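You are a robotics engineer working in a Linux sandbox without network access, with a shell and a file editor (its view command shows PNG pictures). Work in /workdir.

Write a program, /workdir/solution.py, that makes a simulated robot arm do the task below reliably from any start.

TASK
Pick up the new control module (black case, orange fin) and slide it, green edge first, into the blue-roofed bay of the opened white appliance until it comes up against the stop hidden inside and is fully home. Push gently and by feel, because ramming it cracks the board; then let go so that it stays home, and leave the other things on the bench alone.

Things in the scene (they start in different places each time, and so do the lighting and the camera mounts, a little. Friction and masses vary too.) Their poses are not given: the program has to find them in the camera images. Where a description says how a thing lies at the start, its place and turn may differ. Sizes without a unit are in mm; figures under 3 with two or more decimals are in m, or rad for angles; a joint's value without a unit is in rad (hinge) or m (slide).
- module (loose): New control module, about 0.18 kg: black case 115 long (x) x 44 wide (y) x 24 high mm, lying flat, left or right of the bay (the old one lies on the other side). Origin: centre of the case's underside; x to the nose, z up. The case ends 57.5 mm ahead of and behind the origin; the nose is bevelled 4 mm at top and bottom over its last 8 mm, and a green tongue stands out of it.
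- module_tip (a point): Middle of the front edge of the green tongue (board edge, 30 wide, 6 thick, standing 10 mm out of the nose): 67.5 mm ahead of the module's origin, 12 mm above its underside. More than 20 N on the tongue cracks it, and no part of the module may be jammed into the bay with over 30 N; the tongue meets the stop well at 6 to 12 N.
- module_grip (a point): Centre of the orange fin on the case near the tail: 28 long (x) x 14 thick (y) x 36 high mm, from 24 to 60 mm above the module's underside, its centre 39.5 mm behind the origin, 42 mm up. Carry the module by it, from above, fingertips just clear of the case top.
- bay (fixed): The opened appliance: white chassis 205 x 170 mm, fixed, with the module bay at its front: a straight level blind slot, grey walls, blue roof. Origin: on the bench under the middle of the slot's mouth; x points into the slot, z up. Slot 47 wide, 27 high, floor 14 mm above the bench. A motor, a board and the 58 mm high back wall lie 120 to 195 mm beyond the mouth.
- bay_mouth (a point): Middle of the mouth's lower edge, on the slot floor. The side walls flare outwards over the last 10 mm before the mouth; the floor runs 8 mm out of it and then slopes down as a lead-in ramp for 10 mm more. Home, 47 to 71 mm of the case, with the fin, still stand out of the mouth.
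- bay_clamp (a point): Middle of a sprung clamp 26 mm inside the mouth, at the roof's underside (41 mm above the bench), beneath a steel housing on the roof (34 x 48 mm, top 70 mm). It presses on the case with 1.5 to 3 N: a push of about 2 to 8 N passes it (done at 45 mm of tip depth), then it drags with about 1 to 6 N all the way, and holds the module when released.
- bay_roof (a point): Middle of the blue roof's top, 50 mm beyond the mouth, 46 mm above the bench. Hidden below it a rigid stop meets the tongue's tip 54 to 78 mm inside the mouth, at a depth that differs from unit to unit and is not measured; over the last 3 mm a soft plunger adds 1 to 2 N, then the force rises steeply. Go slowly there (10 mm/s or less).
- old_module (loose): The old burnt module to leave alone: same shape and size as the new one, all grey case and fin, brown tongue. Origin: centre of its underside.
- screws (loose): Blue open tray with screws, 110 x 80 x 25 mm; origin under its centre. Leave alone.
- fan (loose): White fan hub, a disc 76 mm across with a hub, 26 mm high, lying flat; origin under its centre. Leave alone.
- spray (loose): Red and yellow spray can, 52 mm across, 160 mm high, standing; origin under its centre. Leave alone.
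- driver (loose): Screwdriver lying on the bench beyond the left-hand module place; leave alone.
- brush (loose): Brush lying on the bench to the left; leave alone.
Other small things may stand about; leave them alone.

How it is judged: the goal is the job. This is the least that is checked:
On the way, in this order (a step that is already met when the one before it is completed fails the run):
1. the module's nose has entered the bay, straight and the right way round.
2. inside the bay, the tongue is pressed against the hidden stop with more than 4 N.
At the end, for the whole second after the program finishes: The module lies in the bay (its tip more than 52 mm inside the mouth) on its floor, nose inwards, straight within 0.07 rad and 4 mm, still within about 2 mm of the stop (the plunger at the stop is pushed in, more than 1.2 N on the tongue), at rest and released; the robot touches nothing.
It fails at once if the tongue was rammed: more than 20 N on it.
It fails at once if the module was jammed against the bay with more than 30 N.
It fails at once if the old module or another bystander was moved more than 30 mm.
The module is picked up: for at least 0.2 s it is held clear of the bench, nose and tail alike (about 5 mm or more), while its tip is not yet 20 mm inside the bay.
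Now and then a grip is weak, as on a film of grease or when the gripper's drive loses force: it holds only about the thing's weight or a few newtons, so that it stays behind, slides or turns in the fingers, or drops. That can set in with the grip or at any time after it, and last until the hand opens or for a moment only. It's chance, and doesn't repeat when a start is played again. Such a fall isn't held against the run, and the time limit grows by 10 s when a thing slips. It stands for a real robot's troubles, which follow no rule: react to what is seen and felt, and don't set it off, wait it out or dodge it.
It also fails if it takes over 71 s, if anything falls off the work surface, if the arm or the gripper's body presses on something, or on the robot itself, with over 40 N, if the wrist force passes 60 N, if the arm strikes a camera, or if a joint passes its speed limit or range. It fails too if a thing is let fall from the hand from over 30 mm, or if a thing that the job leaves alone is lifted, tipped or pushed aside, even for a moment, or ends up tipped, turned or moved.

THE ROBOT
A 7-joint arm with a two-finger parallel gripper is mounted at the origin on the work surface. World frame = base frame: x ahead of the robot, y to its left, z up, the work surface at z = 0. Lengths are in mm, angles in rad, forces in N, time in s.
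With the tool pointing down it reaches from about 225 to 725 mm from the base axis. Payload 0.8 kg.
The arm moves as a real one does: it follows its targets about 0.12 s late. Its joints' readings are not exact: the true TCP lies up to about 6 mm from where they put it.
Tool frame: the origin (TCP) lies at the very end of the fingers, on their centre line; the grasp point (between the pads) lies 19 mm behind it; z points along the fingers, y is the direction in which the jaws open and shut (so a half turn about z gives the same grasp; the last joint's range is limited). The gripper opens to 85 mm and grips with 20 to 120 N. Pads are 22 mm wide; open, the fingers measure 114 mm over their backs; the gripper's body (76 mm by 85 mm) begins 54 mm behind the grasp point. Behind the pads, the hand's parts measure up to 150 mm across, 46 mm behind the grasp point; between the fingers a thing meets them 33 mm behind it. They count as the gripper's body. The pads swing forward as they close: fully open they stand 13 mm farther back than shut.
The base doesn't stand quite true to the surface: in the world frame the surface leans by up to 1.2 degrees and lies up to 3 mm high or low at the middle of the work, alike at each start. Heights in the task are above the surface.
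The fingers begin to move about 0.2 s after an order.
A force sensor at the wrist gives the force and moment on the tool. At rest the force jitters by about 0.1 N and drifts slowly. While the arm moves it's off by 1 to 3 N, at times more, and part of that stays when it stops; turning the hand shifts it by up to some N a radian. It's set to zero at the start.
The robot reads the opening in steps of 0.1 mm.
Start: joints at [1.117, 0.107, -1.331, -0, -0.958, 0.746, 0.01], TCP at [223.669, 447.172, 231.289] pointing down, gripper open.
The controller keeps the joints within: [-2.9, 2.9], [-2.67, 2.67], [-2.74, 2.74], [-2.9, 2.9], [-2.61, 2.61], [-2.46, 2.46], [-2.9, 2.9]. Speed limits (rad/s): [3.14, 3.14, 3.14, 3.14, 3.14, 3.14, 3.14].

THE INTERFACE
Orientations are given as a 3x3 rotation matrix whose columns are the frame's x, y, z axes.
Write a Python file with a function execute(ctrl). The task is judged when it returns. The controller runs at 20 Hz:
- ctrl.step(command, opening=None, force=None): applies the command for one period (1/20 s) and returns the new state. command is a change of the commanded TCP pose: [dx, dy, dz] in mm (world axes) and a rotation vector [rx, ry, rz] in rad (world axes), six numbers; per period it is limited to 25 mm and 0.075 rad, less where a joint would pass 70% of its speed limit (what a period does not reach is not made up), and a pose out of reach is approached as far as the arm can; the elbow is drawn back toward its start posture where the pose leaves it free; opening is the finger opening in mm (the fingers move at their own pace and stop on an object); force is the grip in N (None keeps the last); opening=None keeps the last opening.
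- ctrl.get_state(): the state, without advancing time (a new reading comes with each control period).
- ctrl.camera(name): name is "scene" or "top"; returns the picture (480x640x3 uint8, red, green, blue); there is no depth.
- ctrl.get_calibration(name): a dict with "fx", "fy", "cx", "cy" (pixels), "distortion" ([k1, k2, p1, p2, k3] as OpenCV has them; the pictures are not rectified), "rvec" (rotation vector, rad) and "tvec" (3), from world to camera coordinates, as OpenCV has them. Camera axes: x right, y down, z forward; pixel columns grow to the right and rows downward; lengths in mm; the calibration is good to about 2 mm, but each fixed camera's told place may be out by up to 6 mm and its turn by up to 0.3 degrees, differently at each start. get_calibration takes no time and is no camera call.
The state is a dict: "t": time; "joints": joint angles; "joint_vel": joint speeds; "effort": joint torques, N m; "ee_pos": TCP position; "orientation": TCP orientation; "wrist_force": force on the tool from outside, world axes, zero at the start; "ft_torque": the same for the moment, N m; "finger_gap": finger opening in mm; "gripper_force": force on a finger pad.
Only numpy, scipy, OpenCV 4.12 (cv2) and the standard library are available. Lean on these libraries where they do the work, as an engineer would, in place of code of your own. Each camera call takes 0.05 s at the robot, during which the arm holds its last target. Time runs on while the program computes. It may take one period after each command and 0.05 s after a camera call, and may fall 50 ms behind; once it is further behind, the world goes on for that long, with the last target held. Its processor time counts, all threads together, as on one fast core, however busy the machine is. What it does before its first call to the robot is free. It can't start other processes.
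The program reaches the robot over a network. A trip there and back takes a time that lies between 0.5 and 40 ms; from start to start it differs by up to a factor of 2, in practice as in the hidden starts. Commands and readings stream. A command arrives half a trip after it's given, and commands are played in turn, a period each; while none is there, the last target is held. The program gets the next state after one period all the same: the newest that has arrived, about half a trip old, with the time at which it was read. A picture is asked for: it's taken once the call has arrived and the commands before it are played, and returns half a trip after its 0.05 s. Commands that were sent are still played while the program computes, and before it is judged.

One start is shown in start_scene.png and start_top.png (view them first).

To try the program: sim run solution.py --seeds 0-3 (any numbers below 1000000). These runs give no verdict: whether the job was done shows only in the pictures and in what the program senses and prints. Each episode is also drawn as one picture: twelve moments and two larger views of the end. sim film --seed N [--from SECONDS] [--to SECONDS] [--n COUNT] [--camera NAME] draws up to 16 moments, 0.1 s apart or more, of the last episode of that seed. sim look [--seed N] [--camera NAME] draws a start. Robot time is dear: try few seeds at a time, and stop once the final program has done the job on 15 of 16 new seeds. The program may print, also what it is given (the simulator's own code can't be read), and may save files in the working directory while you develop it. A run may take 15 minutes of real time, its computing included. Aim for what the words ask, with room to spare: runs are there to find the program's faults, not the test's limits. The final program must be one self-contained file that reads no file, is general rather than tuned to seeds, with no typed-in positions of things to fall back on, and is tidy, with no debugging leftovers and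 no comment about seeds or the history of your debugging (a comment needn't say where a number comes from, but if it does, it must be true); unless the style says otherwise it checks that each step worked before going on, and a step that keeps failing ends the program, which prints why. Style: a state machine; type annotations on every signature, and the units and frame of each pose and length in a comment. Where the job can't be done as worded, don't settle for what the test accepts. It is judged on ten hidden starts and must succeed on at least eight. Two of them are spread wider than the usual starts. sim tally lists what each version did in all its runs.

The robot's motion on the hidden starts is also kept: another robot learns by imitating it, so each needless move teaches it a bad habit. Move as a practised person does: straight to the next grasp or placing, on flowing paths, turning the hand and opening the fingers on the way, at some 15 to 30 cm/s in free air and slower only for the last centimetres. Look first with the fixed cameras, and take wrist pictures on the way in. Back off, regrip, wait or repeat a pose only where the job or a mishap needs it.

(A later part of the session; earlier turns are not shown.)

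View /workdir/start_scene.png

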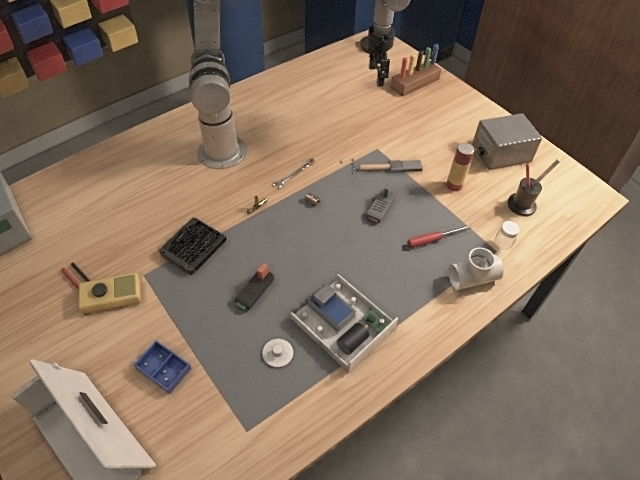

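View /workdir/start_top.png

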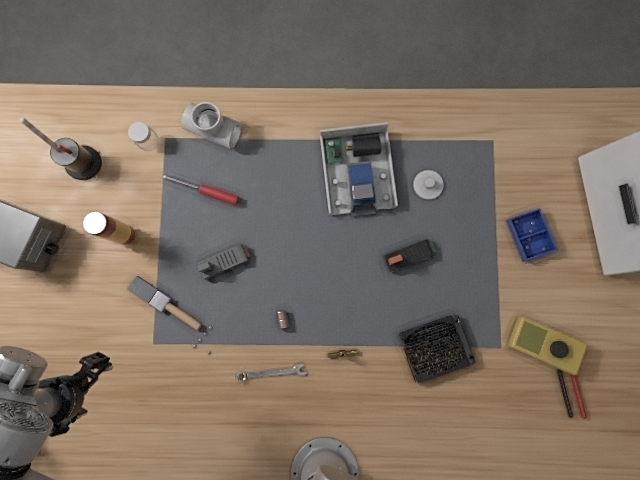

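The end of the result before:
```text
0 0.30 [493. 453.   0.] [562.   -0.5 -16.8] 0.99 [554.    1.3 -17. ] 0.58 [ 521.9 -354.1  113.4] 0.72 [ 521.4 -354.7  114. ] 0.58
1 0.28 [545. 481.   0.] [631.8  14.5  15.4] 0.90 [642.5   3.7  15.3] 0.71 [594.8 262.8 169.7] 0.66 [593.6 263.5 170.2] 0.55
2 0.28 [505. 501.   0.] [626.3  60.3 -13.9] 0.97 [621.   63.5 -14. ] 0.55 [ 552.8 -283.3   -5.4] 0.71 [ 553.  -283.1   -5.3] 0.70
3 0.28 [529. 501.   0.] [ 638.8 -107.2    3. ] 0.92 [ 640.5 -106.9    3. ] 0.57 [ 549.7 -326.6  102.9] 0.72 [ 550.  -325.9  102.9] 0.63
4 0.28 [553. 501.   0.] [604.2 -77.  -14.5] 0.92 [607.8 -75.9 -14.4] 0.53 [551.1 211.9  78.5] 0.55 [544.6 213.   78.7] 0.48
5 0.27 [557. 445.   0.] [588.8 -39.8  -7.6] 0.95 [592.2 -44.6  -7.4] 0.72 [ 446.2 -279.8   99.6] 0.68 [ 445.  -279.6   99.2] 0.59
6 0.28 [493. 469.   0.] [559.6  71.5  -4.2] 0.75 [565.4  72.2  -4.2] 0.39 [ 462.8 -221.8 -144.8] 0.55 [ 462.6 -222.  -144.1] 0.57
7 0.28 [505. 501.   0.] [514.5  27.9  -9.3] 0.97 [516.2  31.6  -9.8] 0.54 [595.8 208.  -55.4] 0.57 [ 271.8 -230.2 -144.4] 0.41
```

```bash
cd /workdir; sed -i 's/self.look("scene"), 0.6)/self.look("scene"), 0.53)/; s/self.find_module(cameras, 0.45)/self.find_module(cameras, 0.35)/' ctl.py; cat > mk.sh <<'E'
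cat vis.py ctl.py > solution.py; cat solution.py harness.py > dev.py
E
sh mk.sh; sim run dev.py --seeds 0-5 | grep -v drawn
```

```text
seed 0: ran (34.79 s, 1.3 s of it while the program computed)
  peaks (forces smoothed over 0.04 s; joint_speed as a share of its limit): {'wrist_N': 7.5, 'joint_speed': 0.98}
  printed:
    lift 42.56297362502645 [0.42 0.46 0.48 0.48 0.47 0.47 0.46 0.45 0.47 0.45 0.43 0.42]
    aim 0.5556224644184112 6.5316369936760355 [-8.15  1.88 -3.85]
    8.3 s: the module has turned in the fingers.
    check 0.4881674617528915 [-11.76   0.22   0.  ] 0.5588485921424339
    lift 46.46274992919103 [0.53 0.54 0.55 0.56 0.55 0.56 0.57 0.56 0.56 0.55 0.55 0.55]
    aim 0.5726194899529219 16.59479547008936 [-19.47   5.29  -8.04]
    13.4 s: the module has turned in the fingers.
    check 0.4669280111789703 [-13.36   1.12   0.  ] -0.2731249166718938
    lift 46.46423087555094 [0.55 0.55 0.55 0.56 0.57 0.57 0.57 0.57 0.56 0.57 0.56 0.56]
    aim 0.5546629656106233 6.532071496580705 [-8.78  1.98 -3.72]
    18.6 s: the module has turned in the fingers.
    check 0.4926416128873825 [-14.68   2.36   0.  ] 1.8726789100389014
    lift 46.042131734550736 [0.61 0.62 0.63 0.63 0.63 0.63 0.64 0.65 0.65 0.65 0.65 0.64]
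    aim 0.5554010646417737 18.408406735156614 [-25.25   3.88  -8.32]
    23.8 s: the module has turned in the fingers.
    check 0.49590541422367096 [-14.38   2.17   0.  ] 1.6155270825243526
    lift 46.4634436477451 [0.55 0.55 0.56 0.57 0.57 0.57 0.57 0.58 0.58 0.57 0.57 0.58]
    aim 0.5705773951485753 14.425681543814854 [-21.36   2.63  -6.08]
    28.9 s: the module has turned in the fingers.
    check 0.4941505134105682 [-14.46   1.45   0.  ] 1.2871428052201896
    lift 47.21749695883775 [0.55 0.56 0.57 0.59 0.59 0.59 0.59 0.6  0.6  0.61 0.61 0.6 ]
    FAILURE the module slipped out of the fingers, after 5 earlier mishaps
    17068 survey@0.0 reach@0.4 grip@4.5 carry@5.0 aim@8.3 set_down@8.3 release@9.2 check@10.6 find_again@10.6 reach@10.9 grip@11.8 carry@12.3 aim@13.4 set_down@13.5 release@14.4 check@15.8 find_again@15.8 reach@16.1 grip@17.0 carry@17.5 aim@18.6 set_down@18.7 release@19.5 check@20.9 find_again@20.9 reach@21.2 grip@22.1 carry@22.7 aim@23.8 set_down@23.9 release@24.8 check@26.1 find_again@26.2 reach@26.4 grip@27.3 carry@27.9 aim@28.9 set_down@29.0 release@29.9 check@31.2 find_again@31.3 reach@31.5 grip@32.4 carry@33.0
seed 1: ran (20.17 s, 0.56 s of it while the program computed)
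  peaks (forces smoothed over 0.04 s; joint_speed as a share of its limit): {'wrist_N': 10.86, 'joint_speed': 0.54}
  printed:
    lift 42.22842556946111 [0.49 0.47 0.51 0.51 0.5  0.49 0.48 0.48 0.48 0.46 0.49 0.49]
    aim 0.6364227838814258 10.885047328210824 [-6.94  7.68 -6.31]
    7.1 s: the module has turned in the fingers.
    check 0.5291168034076691 [-8.85  4.12  0.  ] 0.8214692864772088
    lift 45.64119740647886 [0.69 0.7  0.69 0.69 0.69 0.72 0.71 0.69 0.65 0.64 0.62 0.6 ]
    aim 0.6690698705613614 3.459075992773684 [-3.66  2.69 -1.55]
    0.646758176864676 1.5541298915033819
    home 61.576272736540794 1.136329023488415 9.822514137339315 [ 0.14 14.91] [-10.18   0.15   0.54] 0.16549211328185054
    check 0.7175789415836333 [62.58 -1.34 14.  ] -0.9885502107663774
    The module is home, its tip about 63 mm inside the bay.
    18251 survey@0.0 reach@0.4 grip@3.1 carry@3.6 aim@7.1 set_down@7.2 release@8.1 check@9.4 find_again@9.5 reach@9.7 grip@10.6 carry@11.1 aim@12.2 insert@12.9 release@17.4 check@18.8
seed 2: ran (25.14 s, 0.71 s of it while the program computed)
  peaks (forces smoothed over 0.04 s; joint_speed as a share of its limit): {'wrist_N': 11.15, 'joint_speed': 0.24}
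  printed:
    lift 45.580253045955274 [0.83 0.83 0.82 0.81 0.81 0.81 0.82 0.83 0.83 0.83 0.79 0.78]
    5.2 s: the module slipped out of the fingers.
    check 0.142770454287529 [82.29  0.2  14.  ] 2.286676314377264
    lift 44.210197928963545 [0.74 0.75 0.74 0.75 0.77 0.77 0.77 0.77 0.79 0.8  0.82 0.82]
    aim 0.7029191844165326 30.065208722731697 [-31.59   5.01 -12.46]
    11.1 s: the module has turned in the fingers.
    check 0.6512242436408997 [-14.17   0.63   0.  ] -0.11167826270890072
    lift 45.86950732750303 [0.68 0.67 0.68 0.69 0.71 0.72 0.72 0.72 0.72 0.72 0.71 0.71]
    aim 0.6823251575231553 -2.02351472640529 [-1.31 -0.73  2.36]
    -0.3052397241386006 0.8384161986205292
    home 68.989714787483 0.5849733969031723 9.622938388548958 [-0.14 14.72] [-9.96 -0.04  1.5 ] 0.25202515830827266
    check 0.7943754374980926 [68.23 -1.44 14.  ] -0.5903386003396496
    The module is home, its tip about 68 mm inside the bay.
    03996 survey@0.0 reach@0.4 grip@4.1 carry@4.7 release@5.2 check@6.9 find_again@7.0 reach@7.2 grip@8.3 carry@8.8 aim@11.1 set_down@11.2 release@12.1 check@13.5 find_again@13.5 reach@13.8 grip@14.7 carry@15.2 aim@16.3 insert@16.9 release@22.3 check@23.8
seed 3: ran (14.5 s, 0.38 s of it while the program computed)
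  peaks (forces smoothed over 0.04 s; joint_speed as a share of its limit): {'wrist_N': 10.8, 'joint_speed': 0.52}
  printed:
    lift 42.63365105151852 [0.41 0.42 0.42 0.41 0.4  0.41 0.41 0.42 0.41 0.41 0.41 0.41]
    aim 0.6995291434228421 0.8328930577973787 [ 7.32 -5.47 -1.95]
    4.2870524278512105 -5.61121505618902
    home 53.33969185279337 0.8087264233521011 9.714512646754804 [ 0.16 13.8 ] [-10.07  -0.07  -1.45] 0.1908376343966811
    check 0.8055303037166595 [58.52 -1.45 14.  ] -0.42944180525773656
    The module is home, its tip about 59 mm inside the bay.
    81077 survey@0.0 reach@0.5 grip@4.5 carry@5.0 aim@7.4 insert@8.1 release@11.7 check@13.1
seed 4: ran (19.52 s, 0.57 s of it while the program computed)
  peaks (forces smoothed over 0.04 s; joint_speed as a share of its limit): {'wrist_N': 11.22, 'joint_speed': 0.56}
  printed:
    lift 43.5089008036915 [0.4 0.4 0.4 0.4 0.4 0.4 0.4 0.4 0.4 0.4 0.4 0.4]
    aim 0.5855819839984179 19.584318640899582 [-26.44  -0.88  -8.46]
    5.6 s: the module has turned in the fingers.
    check 0.489156636595726 [-12.89  -4.71   0.  ] 0.20745201009106945
    lift 46.02348907239085 [0.59 0.59 0.6  0.61 0.61 0.61 0.61 0.61 0.61 0.61 0.61 0.61]
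    aim 0.5478462433442474 0.8919485822159819 [-5.3  -4.48  1.4 ]
    -1.4779520854224963 -2.7423791941319164
    home 68.09412824873233 0.379158258466585 9.833816531873165 [-0.   14.87] [-10.25   0.43   2.18] 0.1785375294165541
    check 0.5870000392198562 [69.67  1.51 14.  ] 1.3711640350331546
    The module is home, its tip about 70 mm inside the bay.
    74867 survey@0.0 reach@0.4 grip@2.9 carry@3.4 aim@5.6 set_down@5.7 release@6.6 check@8.0 find_again@8.0 reach@8.2 grip@9.1 carry@9.7 aim@10.7 insert@11.4 release@16.7 check@18.2
seed 5: ran (22.56 s, 0.47 s of it while the program computed)
  peaks (forces smoothed over 0.04 s; joint_speed as a share of its limit): {'wrist_N': 11.53, 'joint_speed': 0.63}
  printed:
    lift 43.86049404067839 [0.41 0.41 0.4  0.41 0.44 0.41 0.4  0.41 0.4  0.4  0.4  0.41]
    aim 0.6927137061953544 5.043494266041785 [-3.7  -3.7  -3.15]
    7.2 s: the module has turned in the fingers.
    check 0.5510084986686706 [-6.17 -7.57  3.17] -2.115443176185282
    11.2 s: the fingers missed the fin.
    check 0.5452311843633652 [-5.77 -7.39  3.18] -2.043070763657666
    lift 45.64491616718801 [0.76 0.77 0.77 0.77 0.77 0.77 0.76 0.75 0.74 0.71 0.7  0.68]
    aim 0.6293364465236664 2.6034472670466235 [-2.68 -2.92 -0.6 ]
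    -4.604521853907497 -2.917103449250746
    home 51.838318976259345 1.16707864717399 9.687763074576068 [ 0.12 14.88] [-9.94  0.93  3.99] 0.31605851364217763
    check 0.7033905804157257 [54.97 -1.52 14.  ] -0.47268207000331514
    The module is home, its tip about 55 mm inside the bay.
    49990 survey@0.0 reach@0.4 grip@4.1 carry@4.7 aim@7.2 set_down@7.2 release@8.1 check@9.5 reach@9.5 grip@10.5 release@11.2 check@12.6 find_again@12.7 reach@12.9 grip@13.9 carry@14.4 aim@15.5 insert@16.1 release@19.8 check@21.2
6 run
```

```bash
cd /workdir; mkdir -p keep; cp data/r*.pkl keep/; python3 show.py 03996 all 1 4.45 5.7; echo; python3 show.py 17068 all 1 32.8 34; python3 - <<'E'
import pickle,numpy as np,cv2
from solution import *
np.set_printoptions(precision=2,suppress=True,linewidth=200)
A=[]
for k in "17068 18251 03996 81077 74867 49990".split():
    d=pickle.load(open(f"data/r{k}.pkl","rb"));v=np.array([s["joint_vel"] for s in d["L"]]);i=np.abs(v).max(1).argmax();print(k,d["L"][i]["t"],d["L"][i]["name"],v[i])
    for i in d["I"]:
        if i["name"]=="aim":
            c=Camera(d["cal"]["scene"]);c.pose=i["campose"];x,y=c.project((i["target"]@drooped(0))[:3,3]+[0,0,20]).astype(int)
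            im=cv2.resize(i["im"][y-32:y+32,x-32:x+32,::-1],(384,384),interpolation=cv2.INTER_CUBIC);cv2.putText(im,k+" %.1f"%i["state"]["t"],(5,20),0,.6,(0,255,255));A.append(im)
A+=[A[0]*0]*(15-len(A));cv2.imwrite("z1.png",np.vstack([np.hstack(A[i:i+5]) for i in(0,5,10)]))
E
python3 show.py 49990 all 1 10.3 11.3
```

View /workdir/z1.png

```text
grip 4.48 tip 80.7 -342.1 0.4 cmd 80.4 -341.9 0.0 yp 8.5 -0.0 F -0.2 -0.1 0.2 M -0.01 0.011 0.00 g 26.4 0
grip 4.53 tip 80.7 -342.1 0.3 cmd 80.4 -341.9 0.0 yp 8.5 -0.0 F -0.3 -0.1 0.3 M -0.02 0.007 0.00 g 18.9 0
grip 4.58 tip 80.8 -342.0 0.6 cmd 80.4 -341.9 0.0 yp 8.5 -0.0 F -0.4 0.8 -0.7 M 0.05 0.088 -0.02 g 13.1 60
grip 4.63 tip 81.3 -342.3 0.8 cmd 80.4 -341.9 0.0 yp 8.6 -0.1 F 0.2 -0.4 -0.7 M -0.01 0.002 -0.01 g 13.1 60
grip 4.68 tip 81.2 -342.4 0.6 cmd 80.4 -341.9 0.0 yp 8.5 -0.1 F -0.1 -1.3 1.5 M -0.00 -0.040 -0.00 g 13.1 61
carr 4.73 tip 81.1 -342.3 0.5 cmd 80.4 -341.9 0.0 yp 8.6 -0.1 F 0.0 -0.6 0.7 M 0.00 0.062 -0.01 g 13.1 61
carr 4.78 tip 81.0 -342.2 0.5 cmd 80.4 -341.9 0.2 yp 8.5 -0.1 F -0.1 -0.4 0.8 M 0.04 0.022 -0.01 g 13.1 61
carr 4.83 tip 81.0 -342.2 0.5 cmd 80.4 -341.9 1.2 yp 8.6 -0.1 F 0.4 -0.5 -0.4 M -0.00 -0.045 -0.00 g 13.6 30
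carr 4.88 tip 80.8 -342.2 0.4 cmd 80.3 -341.8 3.6 yp 8.5 -0.1 F 0.9 -1.0 0.4 M -0.02 -0.079 -0.00 g 13.9 7
carr 4.93 tip 79.1 -341.8 0.2 cmd 79.9 -341.5 7.9 yp 8.5 0.1 F -0.0 -0.9 -1.3 M -0.05 -0.077 -0.01 g 13.9 4
carr 4.98 tip 75.9 -341.0 1.5 cmd 78.7 -340.3 14.3 yp 8.5 0.5 F -0.6 -0.8 -2.9 M -0.06 0.020 -0.01 g 13.9 4
carr 5.03 tip 74.4 -340.3 6.7 cmd 76.0 -337.7 21.8 yp 8.5 0.6 F -1.2 -1.2 -2.9 M -0.10 0.014 -0.02 g 13.9 3
carr 5.08 tip 74.6 -339.0 16.1 cmd 71.3 -333.1 29.2 yp 8.4 0.2 F 0.2 -1.5 -2.4 M -0.12 -0.019 -0.02 g 13.9 2
carr 5.19 tip 70.2 -329.5 37.3 cmd 64.8 -326.4 35.6 yp 8.3 -0.3 F -2.1 1.2 1.4 M 0.14 0.156 -0.01 g 8.8 0
rele 5.24 tip 69.8 -326.5 41.3 cmd 57.0 -318.0 40.3 yp 8.2 -0.7 F 2.9 -1.3 0.6 M -0.08 -0.257 -0.00 g 1.1 0
rele 5.29 tip 61.4 -322.1 41.1 cmd 57.1 -318.1 40.3 yp 8.1 -0.1 F -2.9 0.6 -1.0 M 0.04 0.197 -0.01 g 0.0 0
rele 5.34 tip 57.9 -317.9 41.7 cmd 57.5 -318.3 40.3 yp 8.1 0.1 F -2.0 1.2 0.0 M 0.13 0.122 -0.01 g 0.0 0
rele 5.39 tip 59.7 -317.5 42.7 cmd 58.3 -319.0 40.1 yp 8.1 -0.2 F 0.3 0.4 -0.0 M 0.04 -0.083 -0.01 g 0.0 0
rele 5.44 tip 59.0 -319.0 41.9 cmd 59.8 -320.1 39.8 yp 8.0 -0.1 F -1.0 -0.6 0.3 M -0.04 0.023 -0.01 g 0.0 0
rele 5.49 tip 58.7 -319.5 40.4 cmd 61.7 -321.5 39.4 yp 8.0 -0.0 F -1.6 -0.2 0.0 M 0.00 0.071 -0.01 g 0.0 0
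rele 5.54 tip 60.3 -319.9 38.9 cmd 64.0 -323.1 38.9 yp 8.1 -0.0 F -1.0 0.0 -0.1 M 0.03 0.008 -0.01 g 0.0 0
rele 5.59 tip 62.2 -321.6 38.1 cmd 66.2 -324.8 38.5 yp 8.2 -0.0 F -1.1 0.5 -0.3 M 0.02 0.024 -0.01 g 0.0 0
rele 5.64 tip 64.8 -324.0 37.8 cmd 68.3 -326.4 38.1 yp 8.2 -0.1 F -0.6 -0.0 -0.2 M -0.03 0.007 -0.01 g 0.0 0
rele 5.69 tip 67.3 -325.9 37.6 cmd 70.1 -327.7 37.7 yp 8.2 -0.2 F -0.1 -0.5 -0.2 M -0.03 -0.003 -0.01 g 0.0 0

grip 32.82 tip -37.9 -0.7 0.4 cmd -38.1 -0.9 -0.0 yp -1.2 -0.0 F 1.4 -1.2 0.2 M -0.05 -0.046 -0.02 g 18.9 0
grip 32.87 tip -37.8 -0.9 0.7 cmd -38.1 -0.9 -0.0 yp -1.3 -0.0 F 1.3 -1.6 -1.3 M -0.10 0.135 -0.04 g 13.1 60
grip 32.92 tip -37.1 -0.4 0.7 cmd -38.1 -0.9 -0.0 yp -1.2 -0.1 F 1.9 -1.0 10.5 M -0.13 -0.333 -0.00 g 13.1 63
grip 32.97 tip -37.1 -0.6 0.7 cmd -38.1 -0.9 -0.0 yp -1.3 -0.1 F 2.1 -1.1 -0.7 M -0.01 -0.043 -0.02 g 13.1 60
carr 33.02 tip -37.3 -0.6 0.6 cmd -38.1 -0.9 -0.0 yp -1.2 -0.1 F 1.7 -1.3 1.4 M -0.14 0.017 -0.02 g 13.1 61
carr 33.07 tip -37.3 -0.6 0.7 cmd -38.1 -0.9 0.2 yp -1.2 -0.1 F 1.6 -0.9 1.6 M -0.09 -0.060 -0.00 g 13.1 61
carr 33.12 tip -37.3 -0.6 0.6 cmd -38.1 -0.9 1.2 yp -1.2 -0.1 F 1.6 -1.1 1.7 M -0.09 -0.063 -0.01 g 13.1 61
carr 33.17 tip -37.3 -0.6 0.5 cmd -38.1 -0.9 3.6 yp -1.3 -0.1 F 2.5 -0.7 -0.8 M -0.04 -0.144 -0.01 g 13.8 17
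carr 33.22 tip -39.0 -1.3 0.6 cmd -38.1 -0.9 8.1 yp -1.3 0.1 F 3.0 0.0 -2.2 M 0.05 -0.158 -0.02 g 13.8 13
carr 33.27 tip -42.3 -2.7 2.4 cmd -38.2 -0.9 14.9 yp -1.3 0.5 F 1.7 -0.5 -2.4 M -0.02 -0.003 -0.01 g 13.8 12
carr 33.32 tip -42.8 -3.1 8.2 cmd -38.9 -0.9 23.4 yp -1.3 0.6 F 1.4 -1.0 -2.3 M -0.05 -0.010 -0.02 g 13.8 10
carr 33.37 tip -41.4 -2.8 17.6 cmd -40.3 -0.8 31.8 yp -1.3 0.4 F 1.7 -2.2 -0.9 M -0.11 -0.038 -0.03 g 13.8 7
carr 33.48 tip -38.7 -0.0 38.3 cmd -42.3 -0.7 37.7 yp -1.0 -0.4 F 1.3 -0.1 2.0 M -0.03 -0.030 -0.01 g 5.5 0
17068 22.5917 grip [ 0.04  0.02  0.03 -0.24 -0.09  0.04 -1.83]
18251 1.0417 reach [-0.49  0.13 -0.   -0.    0.06 -0.03 -1.68]
03996 1.9833 reach [-0.74  0.01 -0.07 -0.    0.   -0.05 -0.44]
81077 6.3167 carry [ 0.35 -0.43 -0.53  0.   -0.13 -0.23  1.65]
74867 5.0333 carry [-0.25 -0.04 -0.11 -0.    0.   -0.07  1.03]
49990 6.0083 carry [ 0.54 -0.28 -0.31 -0.   -0.09 -0.11  1.84]
reac 10.33 tip -6.9 -7.2 11.5 cmd -6.2 -7.6 7.2 yp -2.1 -1.7 F 0.6 -0.2 0.1 M -0.01 -0.013 -0.03 g 45.9 0
reac 10.38 tip -6.3 -7.3 8.5 cmd -6.2 -7.6 5.0 yp -2.1 -1.8 F 0.8 -0.4 -0.5 M -0.02 -0.030 -0.03 g 45.9 0
reac 10.43 tip -6.2 -7.3 6.1 cmd -6.2 -7.6 3.8 yp -2.1 -1.8 F 0.2 0.3 -0.5 M -0.01 0.003 -0.01 g 45.9 0
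reac 10.48 tip -6.3 -7.3 4.6 cmd -6.2 -7.6 3.3 yp -2.1 -1.8 F 0.8 0.0 -0.6 M -0.00 -0.023 -0.04 g 45.9 0
reac 10.53 tip -6.2 -7.4 3.9 cmd -6.2 -7.6 3.2 yp -2.1 -1.8 F 0.7 0.1 -0.4 M -0.01 -0.007 -0.03 g 45.9 0
grip 10.58 tip -5.8 -7.4 3.9 cmd -6.2 -7.6 3.2 yp -2.1 -1.9 F 0.9 -0.3 -0.3 M -0.02 -0.025 -0.03 g 45.9 0
grip 10.63 tip -5.5 -7.4 4.1 cmd -6.2 -7.6 3.2 yp -2.1 -1.9 F 0.8 -0.2 -0.1 M -0.03 -0.020 -0.02 g 45.9 0
grip 10.68 tip -5.4 -7.4 4.2 cmd -6.2 -7.6 3.2 yp -2.1 -1.9 F 0.8 -0.2 -0.1 M -0.02 -0.029 -0.02 g 45.9 0
grip 10.73 tip -5.5 -7.4 4.0 cmd -6.2 -7.6 3.2 yp -2.1 -1.9 F 1.0 -0.3 0.2 M -0.03 -0.017 -0.02 g 45.9 0
grip 10.78 tip -5.7 -7.5 3.8 cmd -6.2 -7.6 3.2 yp -2.1 -1.9 F 0.9 -0.3 0.1 M -0.02 0.002 -0.03 g 41.3 0
grip 10.83 tip -5.7 -7.5 3.8 cmd -6.2 -7.6 3.2 yp -2.1 -1.9 F 0.7 -0.3 0.1 M -0.01 -0.001 -0.02 g 34.0 0
grip 10.88 tip -5.8 -7.5 3.7 cmd -6.2 -7.6 3.2 yp -2.1 -1.9 F 0.7 -0.4 0.3 M -0.02 -0.005 -0.03 g 26.4 0
grip 10.93 tip -5.8 -7.5 3.7 cmd -6.2 -7.6 3.2 yp -2.1 -1.9 F 0.7 -0.3 0.2 M -0.02 -0.007 -0.02 g 18.9 0
grip 10.98 tip -5.9 -7.5 3.5 cmd -6.2 -7.6 3.2 yp -2.1 -1.9 F 0.7 -0.1 0.2 M -0.01 -0.009 -0.02 g 11.5 0
grip 11.03 tip -6.1 -7.5 3.3 cmd -6.2 -7.6 3.2 yp -2.1 -1.8 F 0.6 -0.3 0.3 M -0.02 -0.010 -0.03 g 4.0 0
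grip 11.08 tip -6.1 -7.5 3.3 cmd -6.2 -7.6 3.2 yp -2.1 -1.8 F 1.0 -0.2 0.2 M -0.02 -0.017 -0.02 g 0.1 0
grip 11.13 tip -6.1 -7.5 3.2 cmd -6.2 -7.6 3.2 yp -2.1 -1.8 F 0.9 -0.3 0.1 M -0.03 -0.022 -0.03 g 0.0 0
grip 11.18 tip -6.1 -7.5 3.2 cmd -6.2 -7.6 3.2 yp -2.1 -1.8 F 1.0 -0.3 -0.0 M -0.02 -0.021 -0.03 g 0.0 0
rele 11.23 tip -6.1 -7.5 3.2 cmd -6.2 -7.6 3.2 yp -2.1 -1.8 F 1.0 -0.3 0.0 M -0.03 -0.023 -0.02 g 0.0 0
rele 11.28 tip -6.1 -7.5 3.2 cmd -6.1 -7.6 3.2 yp -2.1 -1.8 F 0.8 -0.3 -0.0 M -0.02 -0.025 -0.03 g 0.0 0
```

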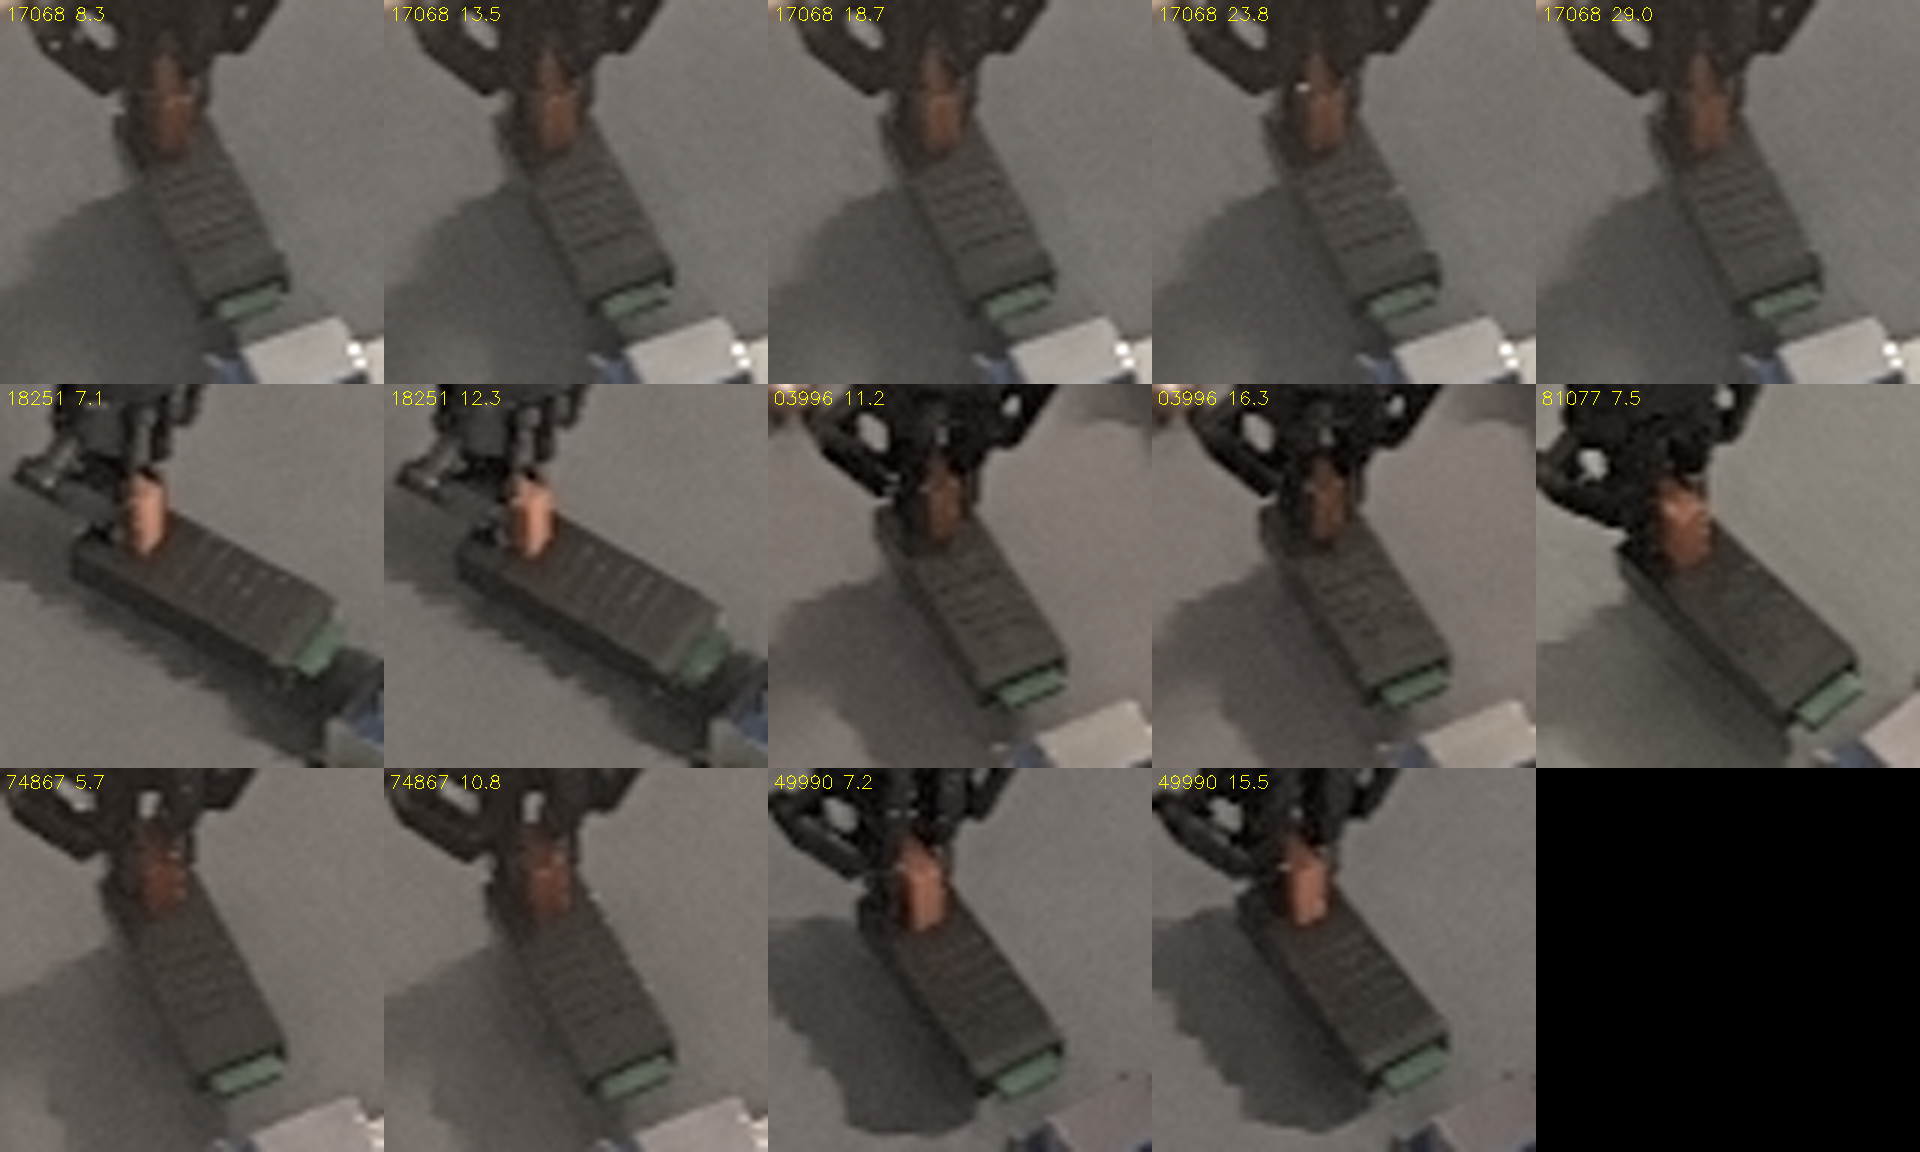

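```bash
cd /workdir; python3 show.py 17068 grip 1 22.3 22.8; python3 - <<'E'
s=open("ctl.py").read()
def cut(s,a,b,new):
    i=s.index(a);j=s.index(b,i);return s[:i]+new+s[j:]
s=cut(s,"def drooped(","class Job:",'''def resting_in_slot(depth: float) -> Pose:
    """The released module in the bay's frame, with its tip at `depth` (mm).

    Short of the clamp it rocks back over the ramp, until the tail meets the bench or the nose the roof.
    """
    rocked = np.interp(depth, (-16, -8, 10, 28, 38, 44), (0.0, 0.05, 0.13, 0.157, 0.1, 0.0))  # rad
    tail_height = np.interp(depth, (28, 38, 44), (0.0, 6.0, FLOOR))  # mm
    return pose((depth - 125, 0, tail_height), pitch=-rocked) @ pose((57.5, 0, 0))


''')
s=s.replace("drooped(0.0)  # the module in","np.linalg.inv(GRASP)  # the module in")
s=cut(s,"        self.berth = pose()","        self.held =","")
s=cut(s,"DROOP_LIMIT","MISHAPS","")
s=cut(s,"FIN = pose","THROAT =","")
s=s.replace("GRIP_FORCE, LIGHT_GRIP = 60.0, 20.0","GRIP_FORCE, LIGHT_GRIP = 45.0, 20.0").replace("self.squeeze = GRIP_FORCE  # N","self.squeeze = LIGHT_GRIP  # commanded grip, N")
s=s.replace("        self.arm.squeeze = GRIP_FORCE\n","        self.arm.squeeze = LIGHT_GRIP\n")
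s=cut(s,"SLOW_DEPTH = ","\nSLIDE_SPEED",'''SLOWING = (36.0, 44.0)  # depths over which the push slows down for the stop
FELT_HOME = (46.0, 84.0)  # where the hand may meet the stop, allowing for how the module sits in it
SEEN_HOME = 50.0  # the least depth at which a module that is home may appear to the camera
''')
s=s.replace("(SLOW_DEPTH - 10, SLOW_DEPTH - 2)","SLOWING").replace("HOME_DEPTHS","FELT_HOME")
s=s.replace('''    def hand_for(''','''    def grip_failing(self) -> bool:
        return self.fin_lost() or self.arm.state["gripper_force"] < 0.55 * GRIP_FORCE

    def hand_for(''')
s=cut(s,"    def grip(self)","    def insert(",'''    def grip(self) -> State:
        """Close the jaws softly, so that they straighten the module without a jolt, then tighten them."""
        arm = self.arm
        wrenches = []
        for opening in np.r_[np.arange(OPENING - 7, self.fin_span + 4, -7), np.arange(self.fin_span + 4, 11, -2.5)]:
            arm.step(arm.target, opening)
            wrenches.append(arm.wrench)
        arm.follow([arm.target] * 8, 0.0, lambda: arm.state["gripper_force"] > LIGHT_GRIP / 2 and not self.fin_lost())
        if self.fin_lost():
            return self.mishap("the fingers missed the fin", State.RELEASE)
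        self.held = np.linalg.inv(GRASP)
        if self.in_slot:
            self.tare = np.mean(wrenches[2:5], axis=0) + MODULE_LOAD @ arm.target[:3, :3].T
            depth, side, _ = self.tip_for(arm.target)[:3, 3]
            level = self.hand_for(pose((depth, side, ENTRY[2])))
            arm.follow(timed(curve(arm.target, level), SLIDE_SPEED), stop=arm.guard(10.0))
        for arm.squeeze in np.linspace(LIGHT_GRIP, GRIP_FORCE, 3)[1:]:
            arm.step(arm.target)
        if arm.follow([arm.target] * 6, stop=lambda: not self.grip_failing()):
            return self.mishap("the grip did not tighten", State.RELEASE)
        return State.INSERT if self.in_slot else State.CARRY

    def carry(self) -> State:
        """Lift the module and swing it, low over the bench, to the front of the bay."""
        path = self.route(self.hand_for(pose(LOOK)), 55 * UP, 25 * UP - 25 * self.bay[:3, 0], LOAD_OUTLINE, 0.17)
        if not self.arm.follow(path, stop=self.grip_failing):
            return self.mishap("the module slipped in the fingers", State.SET_DOWN)
        self.arm.catch_up(1.2)
        return State.AIM

    def aim(self) -> State:
        """See where the held module is, in the same picture as the bay, and line it up with the slot."""
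        arm = self.arm
        cameras = self.look("scene")
        hand = arm.hand
        expected = hand @ self.held
        seen, score = fit(cameras, MODULE, HELD_MARKS, expected, (15, 15, 0, 0, 0, 0), [(HAND, hand), (BAY, self.bay)])
        along, across, _ = relative(expected, seen)[:3, 3]
        print("aim %.2f %.1f %.1f" % (score, along, across))
        if score < 0.35:
            return self.mishap("the module does not sit right in the fingers", State.SET_DOWN)
        # The jaws centre the fin, so a sideways offset is the cameras' error, and the bay shares it.
        self.held = self.held @ pose((along, 0, 0))
        correction = pose(-across * self.bay[:3, 1])
        self.bay = correction @ self.bay
        for camera in self.cameras.values():
            camera.pose = correction @ camera.pose

        start, wrenches, touched = self.tip_for(arm.target)[:3, 3], [], arm.guard(4.0)
        for share in np.linspace(0, 1, 13)[1:]:
            eased = share * share * (3 - 2 * share)
            arm.step(self.hand_for(pose(start + (ENTRY - start) * (share, eased, eased))))
            wrenches.append(arm.wrench)
            if touched() or self.grip_failing():
                return self.mishap("the module sags in the fingers", State.BACK_OUT)
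        self.tare = np.median(wrenches, axis=0)
        return State.INSERT

''')
s=s.replace("if self.fin_lost() or depth > FELT","if self.grip_failing() or depth > FELT")
s=s.replace('''print("home", depth, drag, push, self.tip_for(arm.hand)[1:3, 3], force, moment)''','''print("home %.1f drag %.1f" % (depth, drag), self.tip_for(arm.hand)[1:3, 3], force, round(moment, 2))''')
s=s.replace('''            velocity = (min''','''            speed *= np.interp(abs(moment), (0.35, 0.7), (1.0, 0.2))  # leave it time to rock free if it binds
            velocity = (min''')
s=s.replace('''        goal = goal @ pose(yaw=-beyond(turn, -WRIST_RANGE, WRIST_RANGE))
''','''        skew = beyond(wrist_turn(goal), -WRIST_RANGE, WRIST_RANGE)
        goal = goal @ pose(yaw=-skew)
        self.fin_span = 22 + 25 * abs(skew)
''').replace("        turn = wrist_turn(goal)\n","")
s=s.replace("        self.jams = 0\n","").replace("        self.stop_felt = False\n        self.mishaps","        self.fin_span = 0.0  # opening (mm) from which the closing jaws may bear on the fin\n        self.stop_felt = False\n        self.mishaps")
s=cut(s,"    def release(","def execute(",'''    def release(self) -> State:
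        """Take the strain out of the arm so that it won't spring, open the fingers and rise."""
        arm = self.arm
        easing = timed(curve(arm.target, arm.hand @ pose((2 * self.stop_felt, 0, 0))), 60.0)
        arm.follow(easing[:-2])
        if arm.follow(easing[-2:] + easing[-1:] * 20, OPENING, lambda: arm.gap > 22):
            raise Failure("the fingers don't open")
        above = pose(np.r_[arm.target[:2, 3], CLEAR_HEIGHT], yaw_of(arm.target))
        arm.follow(timed(curve(arm.target, above), landing=TRAVEL_SPEED))
        return State.CHECK if self.stop_felt else State.FIND_AGAIN

    def check(self) -> State:
        """See that the released module has stayed deep in the slot."""
        if self.find_in_slot(self.look("scene")) and self.seen_tip()[0] > SEEN_HOME:
            print(f"The module is home, its tip about {self.seen_tip()[0]:.0f} mm inside the bay.")
            return State.DONE
        self.stop_felt = False
        return self.mishap("the module is not home after all", State.FIND_AGAIN)

    def back_out(self) -> State:
        """Draw the module straight back until it is clear of the ramp."""
        arm = self.arm
        arm.follow(timed(curve(arm.target, arm.hand), 60.0))
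        tip = self.tip_for(arm.target)
        clear = self.hand_for(pose((LOOK[0] - 5 - tip[0, 3], 0, 0)) @ tip)
        if not arm.follow(timed(curve(arm.target, clear), 40.0), stop=arm.guard(JAM_FORCE)):
            return self.mishap("the module is stuck in the slot", State.RELEASE)
        return State.SET_DOWN

    def set_down(self) -> State:
        """Lower the module onto the bench in a light grip, which lets it settle flat."""
        arm = self.arm
        arm.squeeze = LIGHT_GRIP
        down = pose(np.r_[arm.target[:2, 3], GRASP[2, 3] + 2], yaw_of(arm.target))
        pressing = arm.guard(7.0)
        arm.follow(timed(curve(arm.target, down), 70.0, 15.0), stop=lambda: pressing() or self.fin_lost())
        return State.RELEASE

    def find_again(self) -> State:
        """Find where the module has come to lie, drawing the arm out of the cameras' way if need be."""
        arm = self.arm
        cameras = self.look("scene")
        if self.find_on_bench(cameras, 0.5) or self.find_in_slot(cameras):
            return State.REACH
        aside = pose(yaw=np.arctan2(arm.target[1, 3], arm.target[0, 3]) + 0.5) @ pose((290, 0, 200), wrist_turn(arm.target))
        arm.follow(self.route(aside, 60 * UP, 0 * UP, HAND_OUTLINE, 0.1))
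        cameras = self.look("top", "scene")
        if self.find_on_bench(cameras, 0.4) or self.find_in_slot(cameras):
            return State.REACH
        raise Failure("the module is neither flat on the bench nor in the slot")


''')
s=cut(s,"    def find_module(","    def reach(","")
s=s.replace("self.find_module(","self.find_on_bench(")
s=s.replace("    def survey(",'''    def seen_tip(self) -> Array:
        """Where the module's tip was last seen (bay frame, mm)."""
        return relative(self.bay, self.module @ TIP)[:3, 3]

    def find_on_bench(self, cameras: Sequence[Camera], enough: float) -> bool:
        """Look for the module lying flat, away from the bay's mouth. True if its colours fit well enough."""
        rough = search_bench(cameras, MODULE_MARKS, 800 // len(cameras) ** 2, np.radians(np.arange(0, 360, 6)))
        self.module, score = fit(cameras, MODULE, MODULE_MARKS, rough, (9, 9, 0, 0, 0, 0.16))
        self.in_slot = False
        depth, side, _ = self.seen_tip()
        print("bench %.2f" % score, self.seen_tip())
        return score > enough and not (-10 < depth < 100 and abs(side) < 20)

    def find_in_slot(self, cameras: Sequence[Camera]) -> bool:
        """Look for the module with its nose on the ramp or in the slot."""
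        rests = self.bay @ np.array([resting_in_slot(depth) for depth in np.arange(-60, FELT_HOME[1])])
        self.module, _ = best_of(colour_score(cameras, SLOTTED_MARKS), rests)
        play = np.interp(self.seen_tip()[0], (10, 40), (1.0, 0.2))
        self.module, score = fit(cameras, MODULE, SLOTTED_MARKS, self.module, (6, 8 * play, 0, 0, 0, 0.15 * play),
                                 [(BAY, self.bay)], TIP)
        self.in_slot = score > 0.45 and self.seen_tip()[0] > -16
        print("slot %.2f" % score, self.seen_tip())
        return self.in_slot

    def survey(''')
s=s.replace("FIN_GAP = ","CLEAR_HEIGHT = 118.0  # mm above the bench, where the hand no longer hides the fin from the scene camera\nFIN_GAP = ")
open("ctl.py","w").write(s)
E
sh mk.sh
cat > ta.py <<'E'
import sys,pickle
from solution import *
from tv import draw
A=[];B=[]
for k in sys.argv[1:]:
    d=pickle.load(open(f"data/r{k}.pkl","rb"))
    i=[i for i in d["I"] if i["name"]=="aim"][-1];c=Camera(d["cal"]["scene"]);c.pose=i["campose"];c.show(i["im"])
    h=i["target"];e=h@i["held"];cv=[(HAND,h),(BAY,i["bay"])]
    T,sc=fit([c],MODULE,HELD_MARKS,e,(15,15,0,0,0,0),cv);A.append(draw(c,MODULE,T,30,480,cv))
    i=d["I"][-1];c.pose=i["campose"];c.show(i["im"]);j=Job.__new__(Job);j.bay=i["bay"];print(k,sc,relative(e,T)[:2,3],end=" ");j.find_in_slot([c]);B.append(draw(c,MODULE,j.module,30,480,[(BAY,j.bay)]))
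cv2.imwrite("z1.png",np.vstack([np.hstack(A),np.hstack(B)]))
E
python3 ta.py 17068 81077 74867 49990
```

View /workdir/z1.png

```text
grip 22.34 tip -41.6 -16.7 0.7 cmd -42.1 -17.3 0.0 yp -10.0 -0.1 F 1.7 -0.8 -0.1 M -0.04 -0.053 -0.02 g 45.9 0
grip 22.39 tip -41.7 -16.8 0.6 cmd -42.1 -17.3 0.0 yp -10.0 -0.1 F 1.5 -0.8 -0.2 M -0.04 -0.041 -0.01 g 41.3 0
grip 22.44 tip -41.8 -16.8 0.5 cmd -42.1 -17.3 0.0 yp -10.0 -0.0 F 1.6 -0.7 -0.2 M -0.04 -0.043 -0.02 g 34.0 0
grip 22.49 tip -41.8 -16.9 0.5 cmd -42.1 -17.3 0.0 yp -10.0 -0.0 F 1.6 -0.8 -0.2 M -0.03 -0.048 -0.03 g 26.4 0
grip 22.54 tip -42.0 -17.1 0.4 cmd -42.1 -17.3 0.0 yp -10.0 -0.0 F 1.5 -1.3 0.1 M -0.11 -0.018 -0.00 g 18.9 0
grip 22.59 tip -41.0 -17.3 1.1 cmd -42.1 -17.3 0.0 yp -10.5 -0.2 F 3.0 -0.5 -0.7 M -0.63 -0.178 -0.56 g 13.1 63
grip 22.64 tip -41.1 -17.2 0.9 cmd -42.1 -17.3 0.0 yp -10.0 -0.1 F 0.8 -0.8 0.4 M 0.01 -0.009 0.00 g 13.1 63
grip 22.69 tip -41.0 -17.4 0.9 cmd -42.1 -17.3 0.0 yp -10.0 -0.1 F 2.1 -1.8 0.1 M -0.21 -0.199 -0.04 g 13.1 63
17068 0.5427740976214409 [-5.78  0.07] slot 0.47 [-30.    -3.99   0.  ]
81077 0.7600046686828137 [ 4.28 -5.72] slot 0.80 [58.66 -1.43 14.  ]
74867 0.5192823883146047 [-1.42 -2.71] slot 0.59 [69.63  1.41 14.  ]
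49990 0.6939654216170311 [-4.64 -3.03] slot 0.70 [55.05 -1.55 14.  ]
```

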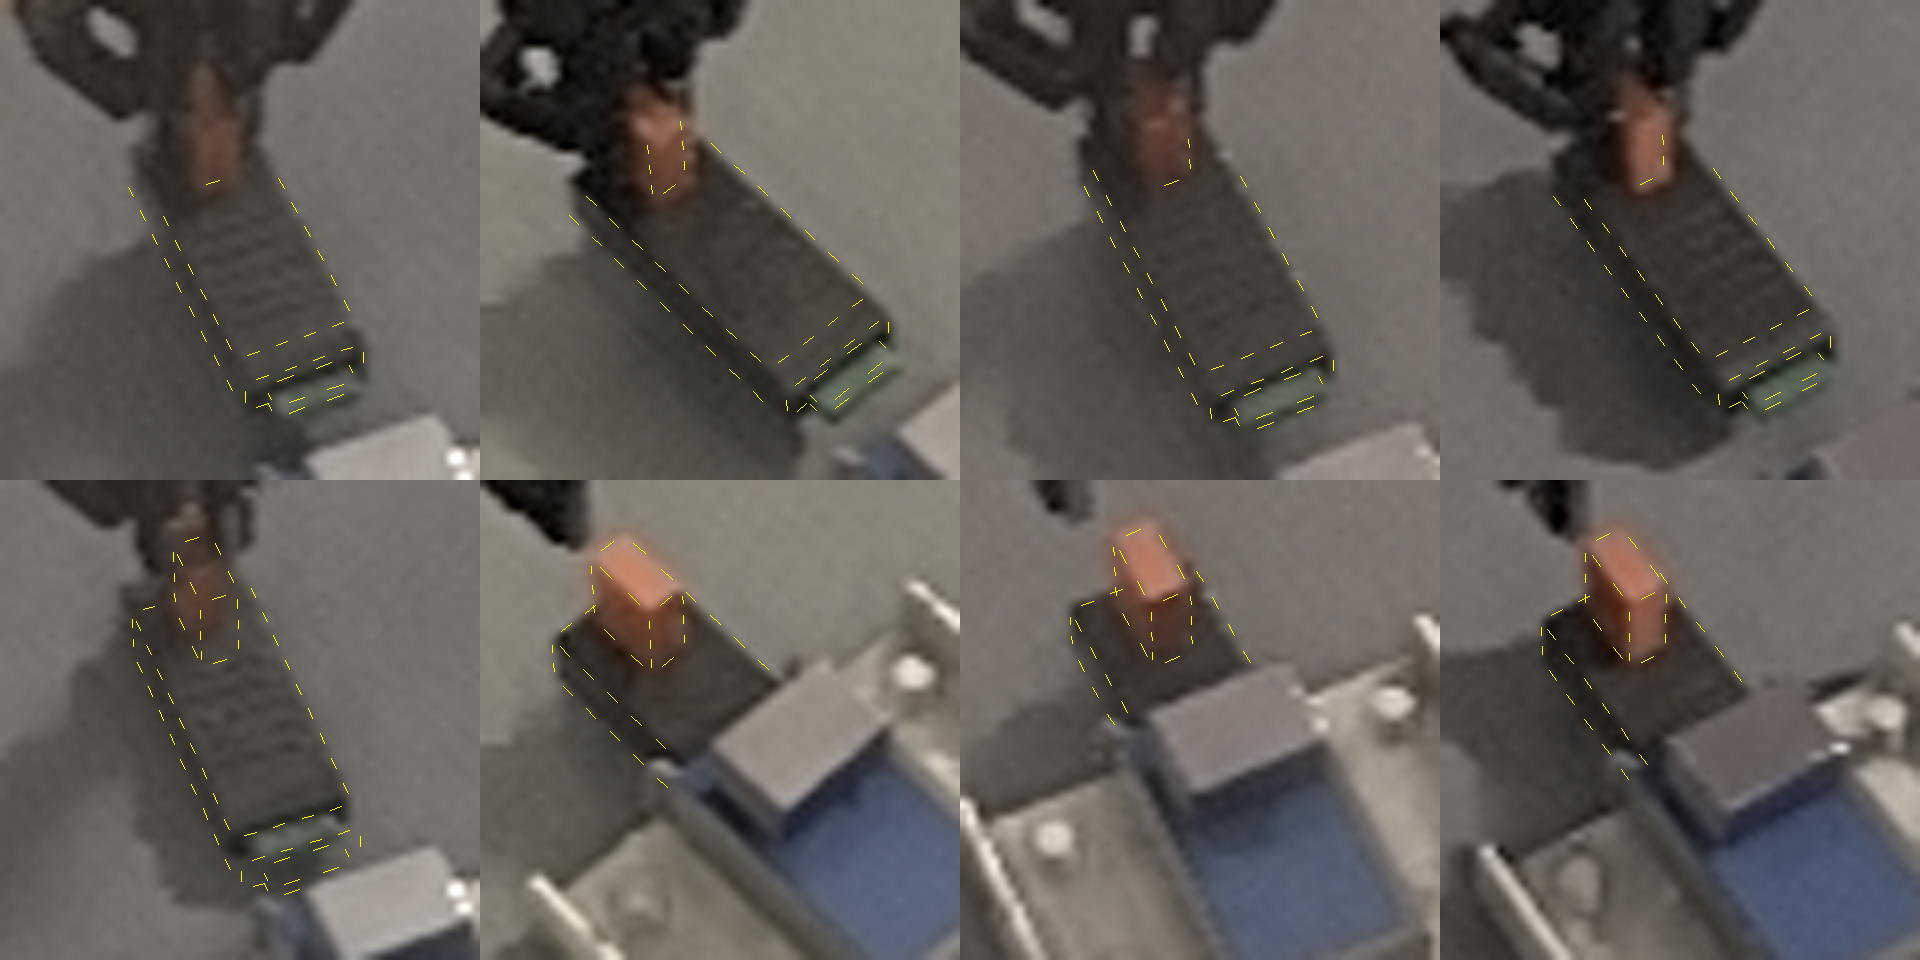

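```bash
cd /workdir; python3 - <<'E'
s=open("ctl.py").read()
s=s.replace('''        self.module, score = fit(cameras, MODULE, MODULE_MARKS, rough, (9, 9, 0, 0, 0, 0.16))
''','''        rough, _ = fit(cameras, MODULE, MODULE_MARKS, rough, (8, 8, 0, 0, 0, 0.3), pivot=GRASP)
        self.module, score = fit(cameras, MODULE, MODULE_MARKS, rough, (5, 5, 0, 0, 0, 0.15), pivot=GRASP)
''')
open("ctl.py","w").write(s)
E
sh mk.sh; cat > tf.py <<'E'
import sys,pickle,glob
from solution import *
np.set_printoptions(precision=1,suppress=True)
for f in glob.glob("keep/*.pkl"):
    d=pickle.load(open(f,"rb"))
    for i in d["I"]:
        if i["name"]=="find_again":
            c=Camera(d["cal"][i["cam"]]);c.pose=i["campose"];c.show(i["im"]);j=Job.__new__(Job);j.bay=i["bay"];j.find_on_bench([c],0);print("   ",f,round(np.degrees(yaw_of(relative(j.bay,j.module))),1))
E
python3 tf.py | paste - -; sed -i 's/find_module/find_on_bench/' ts.py; python3 ts.py | grep -v bench; sim run dev.py --seeds 0,6,7,8 | grep -v drawn
```

```text
bench 0.71 [  77.1 -331.7    0. ]	    keep/r03996.pkl 6.9
bench 0.70 [-39.1  -0.9   0. ]	    keep/r03996.pkl -1.7
bench 0.56 [-35.7  -2.2   0. ]	    keep/r17068.pkl -1.7
bench 0.55 [-39.5   1.3   0. ]	    keep/r17068.pkl -0.2
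bench 0.57 [-39.2   0.6   0. ]	    keep/r17068.pkl -0.5
bench 0.58 [-39.2   0.9   0. ]	    keep/r17068.pkl -0.2
bench 0.58 [-39.   -2.2   0. ]	    keep/r17068.pkl -2.0
bench 0.63 [-40.6   1.9   0. ]	    keep/r18251.pkl -0.7
bench 0.67 [-35.1  -4.9   0. ]	    keep/r49990.pkl -0.5
bench 0.55 [-40.2  -4.4  -0. ]	    keep/r74867.pkl -0.3
0 0.35 [493. 453.   0.] [562.   -0.5 -16.8] 0.99 [554.    1.3 -17. ] 0.58 [ 521.9 -354.   113.3] 0.72 [ 521.9 -354.   113.3] 0.72 [ 521.3 -354.7  114.2] 0.58 [ 521.3 -354.7  114.2] 0.58
1 0.34 [545. 481.   0.] [631.8  14.5  15.4] 0.90 [642.5   3.7  15.3] 0.71 [594.8 263.  169.8] 0.65 [595.5 262.6 170. ] 0.65 [593.6 263.8 169.6] 0.55 [594.2 262.7 169.8] 0.56
2 0.33 [505. 501.   0.] [626.3  60.3 -13.9] 0.97 [621.   63.5 -14. ] 0.55 [ 552.6 -283.2   -5.4] 0.70 [ 552.6 -283.2   -5.4] 0.70 [ 552.8 -283.    -5.3] 0.70 [ 552.8 -283.    -5.3] 0.70
3 0.34 [529. 501.   0.] [ 638.8 -107.2    3. ] 0.92 [ 640.5 -106.9    3. ] 0.57 [ 549.7 -326.5  103. ] 0.72 [ 549.7 -326.5  103. ] 0.72 [ 550.  -325.9  102.9] 0.63 [ 550.  -325.9  102.9] 0.63
4 0.33 [553. 501.   0.] [604.2 -77.  -14.5] 0.92 [607.8 -75.9 -14.4] 0.53 [551.2 211.9  78.6] 0.55 [550.6 211.9  79.3] 0.56 [544.5 213.   78.6] 0.48 [544.5 213.   78.6] 0.48
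5 0.36 [557. 445.   0.] [588.8 -39.8  -7.6] 0.95 [592.2 -44.6  -7.4] 0.72 [ 446.1 -279.8   99.5] 0.69 [ 446.1 -279.8   99.5] 0.69 [ 445.1 -279.8   99.3] 0.59 [ 445.1 -279.8   99.3] 0.59
6 0.34 [493. 469.   0.] [559.6  71.5  -4.2] 0.75 [565.4  72.2  -4.2] 0.39 [ 462.9 -221.9 -144.7] 0.55 [ 462.9 -221.9 -144.7] 0.55 [ 462.7 -222.  -144.2] 0.57 [ 462.7 -222.  -144.2] 0.57
7 0.35 [505. 501.   0.] [514.5  27.9  -9.3] 0.97 [516.2  31.6  -9.8] 0.54 [595.7 208.1 -55.4] 0.57 [595.7 208.1 -55.4] 0.57 [ 268.6 -226.4 -148.1] 0.43 [ 270.2 -227.3 -148.1] 0.42
seed 0: ran (17.42 s, 0.37 s of it while the program computed)
  peaks (forces smoothed over 0.04 s; joint_speed as a share of its limit): {'wrist_N': 10.42, 'joint_speed': 0.56}
  printed:
    bench 0.72 [  23.53 -298.      0.  ]
    aim 0.51 -0.0 0.7
    home 70.9 drag 0.8 [-0.16 13.07] [-9.83  0.67  0.53] 0.21
    slot 0.56 [72.9 -1.5 14. ]
    The module is home, its tip about 73 mm inside the bay.
    17068 survey@0.0 reach@0.5 grip@4.5 carry@5.3 aim@8.4 insert@9.1 release@14.7 check@16.1
seed 6: ran (17.78 s, 0.4 s of it while the program computed)
  peaks (forces smoothed over 0.04 s; joint_speed as a share of its limit): {'wrist_N': 10.81, 'joint_speed': 0.35}
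  printed:
    bench 0.55 [-129.4  -342.96    0.  ]
    aim 0.38 -1.6 -3.2
    home 78.3 drag 1.1 [-0.06 13.47] [-9.98  0.78  2.72] 0.22
    slot 0.63 [78.71 -1.55 14.  ]
    The module is home, its tip about 79 mm inside the bay.
    04245 survey@0.0 reach@0.5 grip@4.4 carry@5.2 aim@8.0 insert@8.6 release@15.1 check@16.4
seed 7: ran (13.92 s, 0.42 s of it while the program computed)
  peaks (forces smoothed over 0.04 s; joint_speed as a share of its limit): {'wrist_N': 10.92, 'joint_speed': 0.45}
  printed:
    bench 0.56 [ 97.28 141.05   0.  ]
    aim 0.54 -5.0 -2.2
    home 60.8 drag 0.7 [-0.13 14.23] [-10.11   1.07   1.33] 0.17
    slot 0.63 [63.02 -1.54 14.  ]
    The module is home, its tip about 63 mm inside the bay.
    86376 survey@0.0 reach@0.5 grip@3.1 carry@3.8 aim@6.0 insert@6.7 release@11.2 check@12.6
seed 8: ran (16.87 s, 0.38 s of it while the program computed)
  peaks (forces smoothed over 0.04 s; joint_speed as a share of its limit): {'wrist_N': 10.63, 'joint_speed': 0.61}
  printed:
    bench 0.65 [-119.7  -373.58    0.  ]
    aim 0.59 9.0 -7.2
    home 71.6 drag 0.8 [-0.03 13.25] [-9.98  1.05  2.28] 0.25
    slot 0.58 [77.25 -1.54 14.  ]
    The module is home, its tip about 77 mm inside the bay.
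    82928 survey@0.0 reach@0.5 grip@4.2 carry@5.0 aim@7.8 insert@8.5 release@14.2 check@15.5
4 run
```

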